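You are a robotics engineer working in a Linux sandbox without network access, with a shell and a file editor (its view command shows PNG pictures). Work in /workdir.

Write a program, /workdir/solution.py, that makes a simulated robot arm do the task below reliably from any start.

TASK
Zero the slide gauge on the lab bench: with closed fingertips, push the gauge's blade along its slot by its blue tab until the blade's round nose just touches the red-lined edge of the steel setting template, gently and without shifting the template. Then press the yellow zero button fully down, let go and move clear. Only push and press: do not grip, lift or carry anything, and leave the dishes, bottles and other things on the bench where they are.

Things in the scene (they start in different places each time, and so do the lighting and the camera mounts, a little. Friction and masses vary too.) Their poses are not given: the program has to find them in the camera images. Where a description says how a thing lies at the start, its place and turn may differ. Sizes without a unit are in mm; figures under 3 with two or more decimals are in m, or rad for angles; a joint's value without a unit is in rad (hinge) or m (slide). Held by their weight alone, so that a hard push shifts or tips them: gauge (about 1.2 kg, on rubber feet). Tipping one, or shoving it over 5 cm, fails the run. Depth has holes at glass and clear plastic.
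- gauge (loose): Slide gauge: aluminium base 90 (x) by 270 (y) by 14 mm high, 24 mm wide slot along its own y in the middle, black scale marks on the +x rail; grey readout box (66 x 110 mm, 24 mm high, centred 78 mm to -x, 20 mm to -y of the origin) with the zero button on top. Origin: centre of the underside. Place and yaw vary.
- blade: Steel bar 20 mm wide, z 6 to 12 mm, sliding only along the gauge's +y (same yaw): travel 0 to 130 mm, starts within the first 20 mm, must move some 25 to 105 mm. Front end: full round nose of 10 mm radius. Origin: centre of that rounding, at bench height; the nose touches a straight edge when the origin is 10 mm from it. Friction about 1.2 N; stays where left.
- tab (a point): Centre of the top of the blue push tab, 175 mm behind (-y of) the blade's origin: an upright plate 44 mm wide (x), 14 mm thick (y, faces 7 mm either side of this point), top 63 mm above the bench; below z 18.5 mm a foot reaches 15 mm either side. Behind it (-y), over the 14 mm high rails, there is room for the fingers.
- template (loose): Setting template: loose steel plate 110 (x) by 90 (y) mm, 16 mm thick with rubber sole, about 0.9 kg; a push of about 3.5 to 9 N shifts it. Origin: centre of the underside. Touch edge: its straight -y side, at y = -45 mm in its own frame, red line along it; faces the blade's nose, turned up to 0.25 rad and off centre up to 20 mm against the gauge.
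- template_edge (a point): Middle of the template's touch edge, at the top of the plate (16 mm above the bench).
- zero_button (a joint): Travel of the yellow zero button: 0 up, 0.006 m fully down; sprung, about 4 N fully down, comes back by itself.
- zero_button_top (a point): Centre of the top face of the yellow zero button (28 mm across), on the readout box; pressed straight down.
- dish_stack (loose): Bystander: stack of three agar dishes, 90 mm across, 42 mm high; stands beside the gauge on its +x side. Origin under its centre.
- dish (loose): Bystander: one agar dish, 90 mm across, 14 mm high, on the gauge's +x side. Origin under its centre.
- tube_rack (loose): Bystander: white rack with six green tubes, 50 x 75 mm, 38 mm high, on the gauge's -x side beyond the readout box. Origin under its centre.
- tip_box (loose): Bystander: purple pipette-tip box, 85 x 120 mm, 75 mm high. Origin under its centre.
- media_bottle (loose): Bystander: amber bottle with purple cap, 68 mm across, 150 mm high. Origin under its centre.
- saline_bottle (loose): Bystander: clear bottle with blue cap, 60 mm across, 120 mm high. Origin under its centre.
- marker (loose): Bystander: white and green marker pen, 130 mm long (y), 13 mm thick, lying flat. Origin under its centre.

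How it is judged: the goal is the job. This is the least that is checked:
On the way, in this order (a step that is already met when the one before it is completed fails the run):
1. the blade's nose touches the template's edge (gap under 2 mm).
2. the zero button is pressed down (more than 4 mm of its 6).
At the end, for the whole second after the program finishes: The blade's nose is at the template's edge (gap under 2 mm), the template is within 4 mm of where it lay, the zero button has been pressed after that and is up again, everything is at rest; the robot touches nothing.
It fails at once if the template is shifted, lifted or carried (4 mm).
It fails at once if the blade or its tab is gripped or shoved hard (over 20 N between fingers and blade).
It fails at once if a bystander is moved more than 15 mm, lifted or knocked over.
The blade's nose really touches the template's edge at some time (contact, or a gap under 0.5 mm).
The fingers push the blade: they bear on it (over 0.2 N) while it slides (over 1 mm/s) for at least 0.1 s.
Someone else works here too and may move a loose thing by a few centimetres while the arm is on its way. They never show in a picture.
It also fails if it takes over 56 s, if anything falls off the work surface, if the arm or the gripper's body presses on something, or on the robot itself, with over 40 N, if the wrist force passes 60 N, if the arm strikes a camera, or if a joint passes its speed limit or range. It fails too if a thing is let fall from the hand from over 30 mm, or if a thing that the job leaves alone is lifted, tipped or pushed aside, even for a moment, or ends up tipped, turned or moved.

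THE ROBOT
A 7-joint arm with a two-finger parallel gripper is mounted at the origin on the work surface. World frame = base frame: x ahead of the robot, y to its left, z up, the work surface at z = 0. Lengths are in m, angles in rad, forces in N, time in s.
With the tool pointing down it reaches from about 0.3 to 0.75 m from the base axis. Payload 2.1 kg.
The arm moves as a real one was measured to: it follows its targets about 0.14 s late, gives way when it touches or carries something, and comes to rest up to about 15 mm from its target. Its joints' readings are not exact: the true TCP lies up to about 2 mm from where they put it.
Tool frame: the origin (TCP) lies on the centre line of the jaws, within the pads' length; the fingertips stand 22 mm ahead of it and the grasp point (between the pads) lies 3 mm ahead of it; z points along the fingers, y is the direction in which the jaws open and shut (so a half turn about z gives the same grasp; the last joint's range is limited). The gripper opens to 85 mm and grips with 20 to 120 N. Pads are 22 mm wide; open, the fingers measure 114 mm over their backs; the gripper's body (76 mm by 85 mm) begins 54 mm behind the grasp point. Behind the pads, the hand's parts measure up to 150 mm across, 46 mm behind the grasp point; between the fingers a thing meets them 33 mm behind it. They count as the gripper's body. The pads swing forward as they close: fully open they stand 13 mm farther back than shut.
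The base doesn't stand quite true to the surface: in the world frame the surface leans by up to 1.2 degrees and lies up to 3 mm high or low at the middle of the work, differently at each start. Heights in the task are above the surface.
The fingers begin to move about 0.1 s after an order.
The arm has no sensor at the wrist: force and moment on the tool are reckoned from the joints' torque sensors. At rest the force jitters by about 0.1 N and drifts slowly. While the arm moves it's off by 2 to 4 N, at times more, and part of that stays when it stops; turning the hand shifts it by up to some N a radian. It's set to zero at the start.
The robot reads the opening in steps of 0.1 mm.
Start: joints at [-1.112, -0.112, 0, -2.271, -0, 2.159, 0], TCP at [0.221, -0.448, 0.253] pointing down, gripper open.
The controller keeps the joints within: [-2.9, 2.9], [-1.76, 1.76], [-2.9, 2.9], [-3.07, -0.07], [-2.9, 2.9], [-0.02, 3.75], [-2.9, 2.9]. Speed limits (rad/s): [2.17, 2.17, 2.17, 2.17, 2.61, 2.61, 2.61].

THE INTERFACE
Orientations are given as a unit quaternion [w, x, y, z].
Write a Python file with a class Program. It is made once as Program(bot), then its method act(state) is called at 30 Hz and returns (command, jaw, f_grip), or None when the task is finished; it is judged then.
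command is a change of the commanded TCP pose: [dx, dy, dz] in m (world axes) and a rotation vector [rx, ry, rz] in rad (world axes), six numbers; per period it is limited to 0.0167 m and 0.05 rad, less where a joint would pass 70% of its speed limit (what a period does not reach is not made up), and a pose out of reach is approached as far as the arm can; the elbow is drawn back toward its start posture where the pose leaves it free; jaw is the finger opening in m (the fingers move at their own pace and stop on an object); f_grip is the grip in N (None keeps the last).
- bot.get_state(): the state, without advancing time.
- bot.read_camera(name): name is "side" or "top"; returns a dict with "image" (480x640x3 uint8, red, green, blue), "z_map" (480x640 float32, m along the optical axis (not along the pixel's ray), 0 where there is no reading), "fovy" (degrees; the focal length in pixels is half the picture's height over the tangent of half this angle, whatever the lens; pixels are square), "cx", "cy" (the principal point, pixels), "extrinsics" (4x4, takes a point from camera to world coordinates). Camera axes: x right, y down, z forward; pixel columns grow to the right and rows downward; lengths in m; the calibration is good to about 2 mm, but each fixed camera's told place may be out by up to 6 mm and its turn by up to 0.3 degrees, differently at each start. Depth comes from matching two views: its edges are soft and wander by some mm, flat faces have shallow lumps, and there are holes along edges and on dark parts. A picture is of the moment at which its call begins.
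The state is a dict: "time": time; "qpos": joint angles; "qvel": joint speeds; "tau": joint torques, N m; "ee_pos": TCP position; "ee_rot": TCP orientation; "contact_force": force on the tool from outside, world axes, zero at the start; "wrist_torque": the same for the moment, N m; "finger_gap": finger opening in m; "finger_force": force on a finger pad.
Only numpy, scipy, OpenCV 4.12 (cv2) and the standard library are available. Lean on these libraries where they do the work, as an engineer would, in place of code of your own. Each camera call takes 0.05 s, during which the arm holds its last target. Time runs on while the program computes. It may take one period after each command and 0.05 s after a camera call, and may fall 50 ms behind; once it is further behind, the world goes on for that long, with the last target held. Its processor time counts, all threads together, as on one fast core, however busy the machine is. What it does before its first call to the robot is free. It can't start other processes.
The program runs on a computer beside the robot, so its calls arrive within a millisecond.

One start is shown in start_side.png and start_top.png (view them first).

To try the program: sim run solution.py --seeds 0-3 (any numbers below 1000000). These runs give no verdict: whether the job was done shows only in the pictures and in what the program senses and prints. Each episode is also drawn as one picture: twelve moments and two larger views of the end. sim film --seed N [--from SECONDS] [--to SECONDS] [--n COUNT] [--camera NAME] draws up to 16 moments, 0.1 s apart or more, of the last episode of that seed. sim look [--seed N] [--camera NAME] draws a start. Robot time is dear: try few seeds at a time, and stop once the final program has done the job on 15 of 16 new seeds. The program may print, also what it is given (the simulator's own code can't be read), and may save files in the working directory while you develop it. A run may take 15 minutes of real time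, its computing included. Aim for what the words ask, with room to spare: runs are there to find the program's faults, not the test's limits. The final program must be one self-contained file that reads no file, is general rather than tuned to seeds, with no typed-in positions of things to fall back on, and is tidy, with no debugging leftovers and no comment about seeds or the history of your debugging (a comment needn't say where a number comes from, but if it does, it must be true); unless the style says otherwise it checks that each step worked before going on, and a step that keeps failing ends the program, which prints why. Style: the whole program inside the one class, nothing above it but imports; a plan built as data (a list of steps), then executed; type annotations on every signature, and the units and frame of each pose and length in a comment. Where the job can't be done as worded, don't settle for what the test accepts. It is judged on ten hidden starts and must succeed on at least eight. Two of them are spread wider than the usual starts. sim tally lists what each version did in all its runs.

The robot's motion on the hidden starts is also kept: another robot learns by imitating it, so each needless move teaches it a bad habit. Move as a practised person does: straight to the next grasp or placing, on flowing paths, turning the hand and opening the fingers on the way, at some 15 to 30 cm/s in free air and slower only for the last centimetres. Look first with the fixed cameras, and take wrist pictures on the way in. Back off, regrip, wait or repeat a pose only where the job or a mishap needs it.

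View /workdir/start_side.png

View /workdir/start_top.png

```bash
cd /workdir; ls -la; sim --help; sim run --help; sim look --help; sim film --help; python3 -c "import numpy,scipy,cv2;print(numpy.__version__,scipy.__version__,cv2.__version__)"; nproc
```

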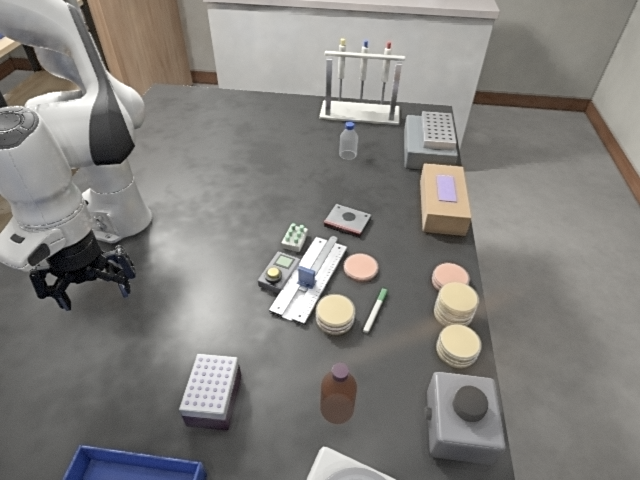

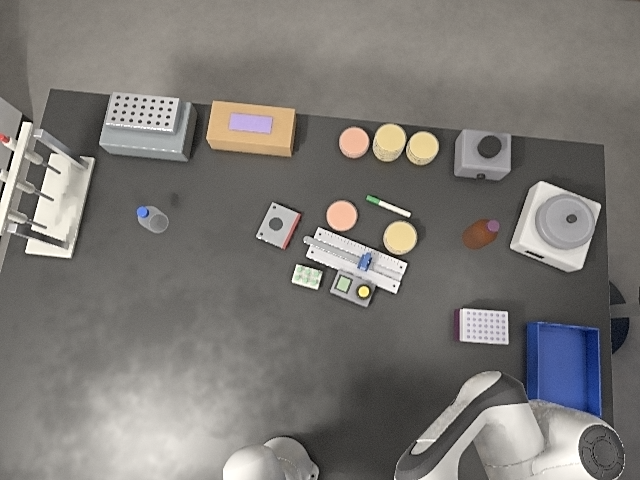

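```text
total 804
drwxr-xr-x  3 agent agent   4096 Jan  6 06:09 .
drwxr-xr-x 23 root  root    4096 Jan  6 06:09 ..
drwxr-xr-x  2 agent agent   4096 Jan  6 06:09 pics
-rw-r--r--  1 agent agent 388659 Jan  1  1970 start_side.png
-rw-r--r--  1 agent agent 419418 Jan  1  1970 start_top.png
usage: sim [-h] {run,look,film,tally} ...

positional arguments:
  {run,look,film,tally}

options:
  -h, --help            show this help message and exit
usage: sim run [-h] [--seeds SEEDS] [--film] program

positional arguments:
  program

options:
  -h, --help     show this help message and exit
  --seeds SEEDS
  --film
usage: sim look [-h] [--seed SEED] [--camera CAMERA]

options:
  -h, --help       show this help message and exit
  --seed SEED
  --camera CAMERA
usage: sim film [-h] [--seed SEED] [--from START] [--to STOP] [--n N]
                [--camera CAMERA]

options:
  -h, --help       show this help message and exit
  --seed SEED
  --from START
  --to STOP
  --n N
  --camera CAMERA
2.3.5 1.16.1 4.12.0
4
```

```bash
cd /workdir; mkdir -p data; cat > cap.py <<'E'
import numpy as np, pickle, time, os
class Program:
    def __init__(s, bot):
        s.bot=bot
        d={'state':bot.get_state()}
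        for n in ('top','side'):
            d[n]=bot.read_camera(n)
        for n in ('top','side'):
            d[n+'2']=bot.read_camera(n)
        print(d['state']); print({k:v for k,v in d['top'].items() if k not in('image','z_map')},{k:v for k,v in d['side'].items() if k not in('image','z_map')})
        pickle.dump(d,open('/workdir/data/c%d.pkl'%time.time_ns(),'wb'))
    def act(s,state): return None
E
sim run cap.py --seeds 0-7 | head -80; ls data pics
```

```text
seed 0: ran (1.5 s)
  peaks (forces smoothed over 0.04 s; joint_speed as a share of its limit): {'wrist_N': 0.05, 'joint_speed': 0.0}
  printed:
    {'time': 0.0, 'qpos': array([-1.11202896e+00, -1.12083476e-01,  8.39553472e-05, -2.27085068e+00,
           -2.98882264e-07,  2.15902035e+00,  5.45984051e-05]), 'qvel': array([-1.03234300e-03, -1.87209756e-04, -9.80652558e-04,  5.82878797e-05,
            4.85312238e-04,  1.69644635e-03,  8.36116081e-05]), 'tau': array([-1.48184049e-01, -2.56700392e+01, -2.43605248e-01,  2.25367486e+01,
            5.80345861e-01,  2.49103542e+00, -3.89476332e-03]), 'ee_pos': array([ 0.22144863, -0.44826179,  0.25351785]), 'ee_rot': array([ 7.08921646e-05,  8.49373075e-01, -5.27792917e-01,  1.04967879e-04]), 'contact_force': array([0., 0., 0.]), 'wrist_torque': array([-0.00134809, -0.000872  , -0.00202775]), 'finger_force': 0.0, 'finger_gap': 0.085442}
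    {'fovy': 57.863313186053695, 'cx': 322.54665902559765, 'cy': 237.8673952578311, 'extrinsics': array([[-0.02508527, -0.97680156,  0.21267216,  0.33668936],
           [-0.99959661,  0.02734277,  0.00767995, -0.0725352 ],
           [-0.01331684, -0.21239371, -0.97709343,  1.18615379],
           [ 0.        ,  0.        ,  0.        ,  1.        ]])} {'fovy': 55.89444227725214, 'cx': 320.67691584742545, 'cy': 236.49916830782527, 'extrinsics': array([[ 0.99297959,  0.08662313, -0.08054788,  0.6719258 ],
           [ 0.11808153, -0.68592331,  0.71802922, -0.87712573],
           [ 0.00694827, -0.72249958, -0.69133644,  0.85523767],
           [ 0.        ,  0.        ,  0.        ,  1.        ]])}
seed 1: ran (1.5 s)
  peaks (forces smoothed over 0.04 s; joint_speed as a share of its limit): {'wrist_N': 0.05, 'joint_speed': 0.0}
  printed:
    {'time': 0.0, 'qpos': array([-1.11199393e+00, -1.12051303e-01,  6.45032524e-06, -2.27088383e+00,
            9.63462408e-06,  2.15911382e+00, -1.44467201e-05]), 'qvel': array([-0.0008856 , -0.00035431,  0.00132861,  0.00102731,  0.00079894,
            0.00101217,  0.00043456]), 'tau': array([ 3.84806524e-01, -2.57399607e+01,  3.50704968e-01,  2.25309775e+01,
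            6.04868249e-01,  2.49204758e+00, -6.33788109e-03]), 'ee_pos': array([ 0.22143556, -0.44827744,  0.25349497]), 'ee_rot': array([ 7.11328473e-05,  8.49378758e-01, -5.27783768e-01,  1.21383471e-04]), 'contact_force': array([0., 0., 0.]), 'wrist_torque': array([ 0.002001  , -0.0045782 ,  0.00135451]), 'finger_force': 0.0, 'finger_gap': 0.085442}
    {'fovy': 57.863313186053695, 'cx': 322.54665902559765, 'cy': 237.8673952578311, 'extrinsics': array([[-3.97178744e-02, -9.78053650e-01,  2.04532511e-01,
             3.38764009e-01],
           [-9.99179792e-01,  4.04917382e-02, -4.01917265e-04,
            -4.74351360e-02],
           [-7.88878024e-03, -2.04380715e-01, -9.78859689e-01,
             1.20852029e+00],
           [ 0.00000000e+00,  0.00000000e+00,  0.00000000e+00,
             1.00000000e+00]])} {'fovy': 55.89444227725214, 'cx': 320.67691584742545, 'cy': 236.49916830782527, 'extrinsics': array([[ 0.99494629,  0.03970487, -0.09222473,  0.68570381],
           [ 0.09320101, -0.70690724,  0.70113888, -0.85226484],
           [-0.0373557 , -0.70619096, -0.70703527,  0.87513875],
           [ 0.        ,  0.        ,  0.        ,  1.        ]])}
seed 2: ran (1.5 s)
  peaks (forces smoothed over 0.04 s; joint_speed as a share of its limit): {'wrist_N': 0.04, 'joint_speed': 0.0}
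  printed:
    {'time': 0.0, 'qpos': array([-1.11194686e+00, -1.12049999e-01,  7.40006335e-05, -2.27085422e+00,
           -2.84552835e-05,  2.15914103e+00,  8.70560752e-06]), 'qvel': array([ 0.00063983,  0.00029248,  0.00083082, -0.00030224,  0.00060696,
            0.00059833,  0.0001943 ]), 'tau': array([ -0.27404164, -25.64780282,  -0.40688135,  22.54216503,
             0.58638797,   2.49424329,  -0.0298543 ]), 'ee_pos': array([ 0.22148889, -0.44827213,  0.25351014]), 'ee_rot': array([ 1.02443416e-04,  8.49408356e-01, -5.27736123e-01,  1.34617415e-04]), 'contact_force': array([0., 0., 0.]), 'wrist_torque': array([ 0.00050395,  0.00262912, -0.00143192]), 'finger_force': 0.0, 'finger_gap': 0.085442}
    {'fovy': 57.863313186053695, 'cx': 322.54665902559765, 'cy': 237.8673952578311, 'extrinsics': array([[-0.10188778, -0.97023944,  0.21966865,  0.32594869],
           [-0.99472815,  0.10194305, -0.01111438, -0.0485823 ],
           [-0.01161008, -0.21964301, -0.97551123,  1.20862565],
           [ 0.        ,  0.        ,  0.        ,  1.        ]])} {'fovy': 55.89444227725214, 'cx': 320.67691584742545, 'cy': 236.49916830782527, 'extrinsics': array([[ 0.99416358,  0.08759073, -0.06298119,  0.66433662],
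           [ 0.1067087 , -0.71247316,  0.69353821, -0.86167201],
           [ 0.01587511, -0.69621107, -0.71766156,  0.88648309],
           [ 0.        ,  0.        ,  0.        ,  1.        ]])}
seed 3: ran (1.5 s)
  peaks (forces smoothed over 0.04 s; joint_speed as a share of its limit): {'wrist_N': 0.04, 'joint_speed': 0.0}
  printed:
    {'time': 0.0, 'qpos': array([-1.11197692e+00, -1.12058005e-01,  4.82509011e-05, -2.27085572e+00,
            5.68071353e-05,  2.15909790e+00,  1.97605488e-05]), 'qvel': array([ 1.07756157e-04,  5.40123656e-04, -1.34266561e-04, -9.25765904e-04,
           -7.68710406e-05, -6.45061822e-04,  1.76375774e-04]), 'tau': array([-5.24882924e-01, -2.60002384e+01, -7.00839613e-01,  2.23914555e+01,
            5.77740281e-01,  2.47782224e+00,  2.05594413e-03]), 'ee_pos': array([ 0.22147193, -0.44826811,  0.25350966]), 'ee_rot': array([ 6.14305889e-05,  8.49378275e-01, -5.27784542e-01,  1.38534171e-04]), 'contact_force': array([0., 0., 0.]), 'wrist_torque': array([-0.00133175, -0.00185138, -0.00283108]), 'finger_force': 0.0, 'finger_gap': 0.085442}
    {'fovy': 57.863313186053695, 'cx': 322.54665902559765, 'cy': 237.8673952578311, 'extrinsics': array([[ 0.02319132, -0.97828356,  0.2059695 ,  0.31926907],
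           [-0.99966802, -0.0203791 ,  0.01576492, -0.05555125],
           [-0.01122509, -0.20626673, -0.97843141,  1.20368654],
           [ 0.        ,  0.        ,  0.        ,  1.        ]])} {'fovy': 55.89444227725214, 'cx': 320.67691584742545, 'cy': 236.49916830782527, 'extrinsics': array([[ 0.99328905,  0.09844797, -0.06070306,  0.63411093],
           [ 0.11245986, -0.69952392,  0.70570466, -0.84864788],
           [ 0.02701195, -0.70779536, -0.7059009 ,  0.85690265],
           [ 0.        ,  0.        ,  0.        ,  1.        ]])}
seed 4: ran (1.5 s)
  peaks (forces smoothed over 0.04 s; joint_speed as a share of its limit): {'wrist_N': 0.05, 'joint_speed': 0.0}
  printed:
    {'time': 0.0, 'qpos': array([-1.11198571e+00, -1.12050555e-01,  1.91378104e-05, -2.27082803e+00,
            1.69992967e-05,  2.15909449e+00, -5.61863122e-05]), 'qvel': array([-0.00030118, -0.00072409, -0.00070039, -0.00020843,  0.00041433,
            0.0002423 , -0.00030279]), 'tau': array([  0.30930084, -25.89283748,   0.22821341,  22.47005708,
             0.57557142,   2.507749  ,  -0.03837075]), 'ee_pos': array([ 0.22145361, -0.44828796,  0.25351819]), 'ee_rot': array([ 7.85635196e-05,  8.49394189e-01, -5.27758928e-01,  1.37799219e-04]), 'contact_force': array([0., 0., 0.]), 'wrist_torque': array([ 0.0052585 , -0.00377687,  0.00564702]), 'finger_force': 0.0, 'finger_gap': 0.085442}
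    {'fovy': 57.863313186053695, 'cx': 322.54665902559765, 'cy': 237.8673952578311, 'extrinsics': array([[ 0.08564539, -0.9739741 ,  0.20985546,  0.33406697],
           [-0.9963051 , -0.08507626,  0.01175509, -0.05758685],
           [ 0.00640456, -0.21008684, -0.97766175,  1.21390678],
           [ 0.        ,  0.        ,  0.        ,  1.        ]])} {'fovy': 55.89444227725214, 'cx': 320.67691584742545, 'cy': 236.49916830782527, 'extrinsics': array([[ 0.98647456,  0.1070851 , -0.12409968,  0.69733834],
           [ 0.16351193, -0.69590609,  0.69927002, -0.87721403],
           [-0.01148032, -0.71010386, -0.70400334,  0.89518595],
           [ 0.        ,  0.        ,  0.        ,  1.        ]])}
seed 5: ran (1.5 s)
  peaks (forces smoothed over 0.04 s; joint_speed as a share of its limit): {'wrist_N': 0.05, 'joint_speed': 0.0}
  printed:
    {'time': 0.0, 'qpos': array([-1.11197806e+00, -1.12086384e-01,  4.87043645e-05, -2.27091267e+00,
            2.37000130e-05,  2.15904908e+00, -6.68399147e-05]), 'qvel': array([-5.10749953e-04, -1.01069765e-03, -1.21661246e-04,  4.69186729e-05,
            1.45391380e-04, -1.22137337e-03, -6.10063085e-04]), 'tau': array([-2.06251547e-01, -2.55540780e+01, -3.25537072e-01,  2.25480074e+01,
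data:
c1799215771925215270.pkl
c1799215771952896107.pkl
c1799215771953598829.pkl
c1799215772376729617.pkl
c1799215777123399678.pkl
c1799215777161489179.pkl
c1799215777344177339.pkl

pics:
```

```bash
cd /workdir; ls data; cat > v.py <<'E'
import pickle,glob,cv2,numpy as np
fs=sorted(glob.glob('data/c*.pkl'))
def ortho(c,z,x0=0.35,x1=0.8,y0=-0.3,y1=0.3,r=0.001):
    X,Y=np.meshgrid(np.arange(x0,x1,r),np.arange(y0,y1,r),indexing='ij')
    P=np.stack([X,Y,0*X+z],-1); T=np.linalg.inv(c['extrinsics']); Q=P@T[:3,:3].T+T[:3,3]
    f=240/np.tan(np.radians(c['fovy']/2))
    u=(Q[...,0]/Q[...,2]*f+c['cx']).astype('f');v=(Q[...,1]/Q[...,2]*f+c['cy']).astype('f')
    return cv2.remap(c['image'][...,::-1],u,v,cv2.INTER_CUBIC)[::-1,::-1]
if __name__=='__main__':
  for k in (0,1):
    rows=[np.hstack([ortho(pickle.load(open(f,'rb'))[n],0.014) for n in('top','side')]) for f in fs[4*k:4*k+4]]
    cv2.imwrite('pics/o%d.png'%k,np.vstack(rows))
E
python3 v.py
```

View /workdir/pics/o0.png

View /workdir/pics/o1.png

```text
c1799215771925215270.pkl
c1799215771952896107.pkl
c1799215771953598829.pkl
c1799215772376729617.pkl
c1799215777123399678.pkl
c1799215777161489179.pkl
c1799215777344177339.pkl
c1799215778353096020.pkl
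```

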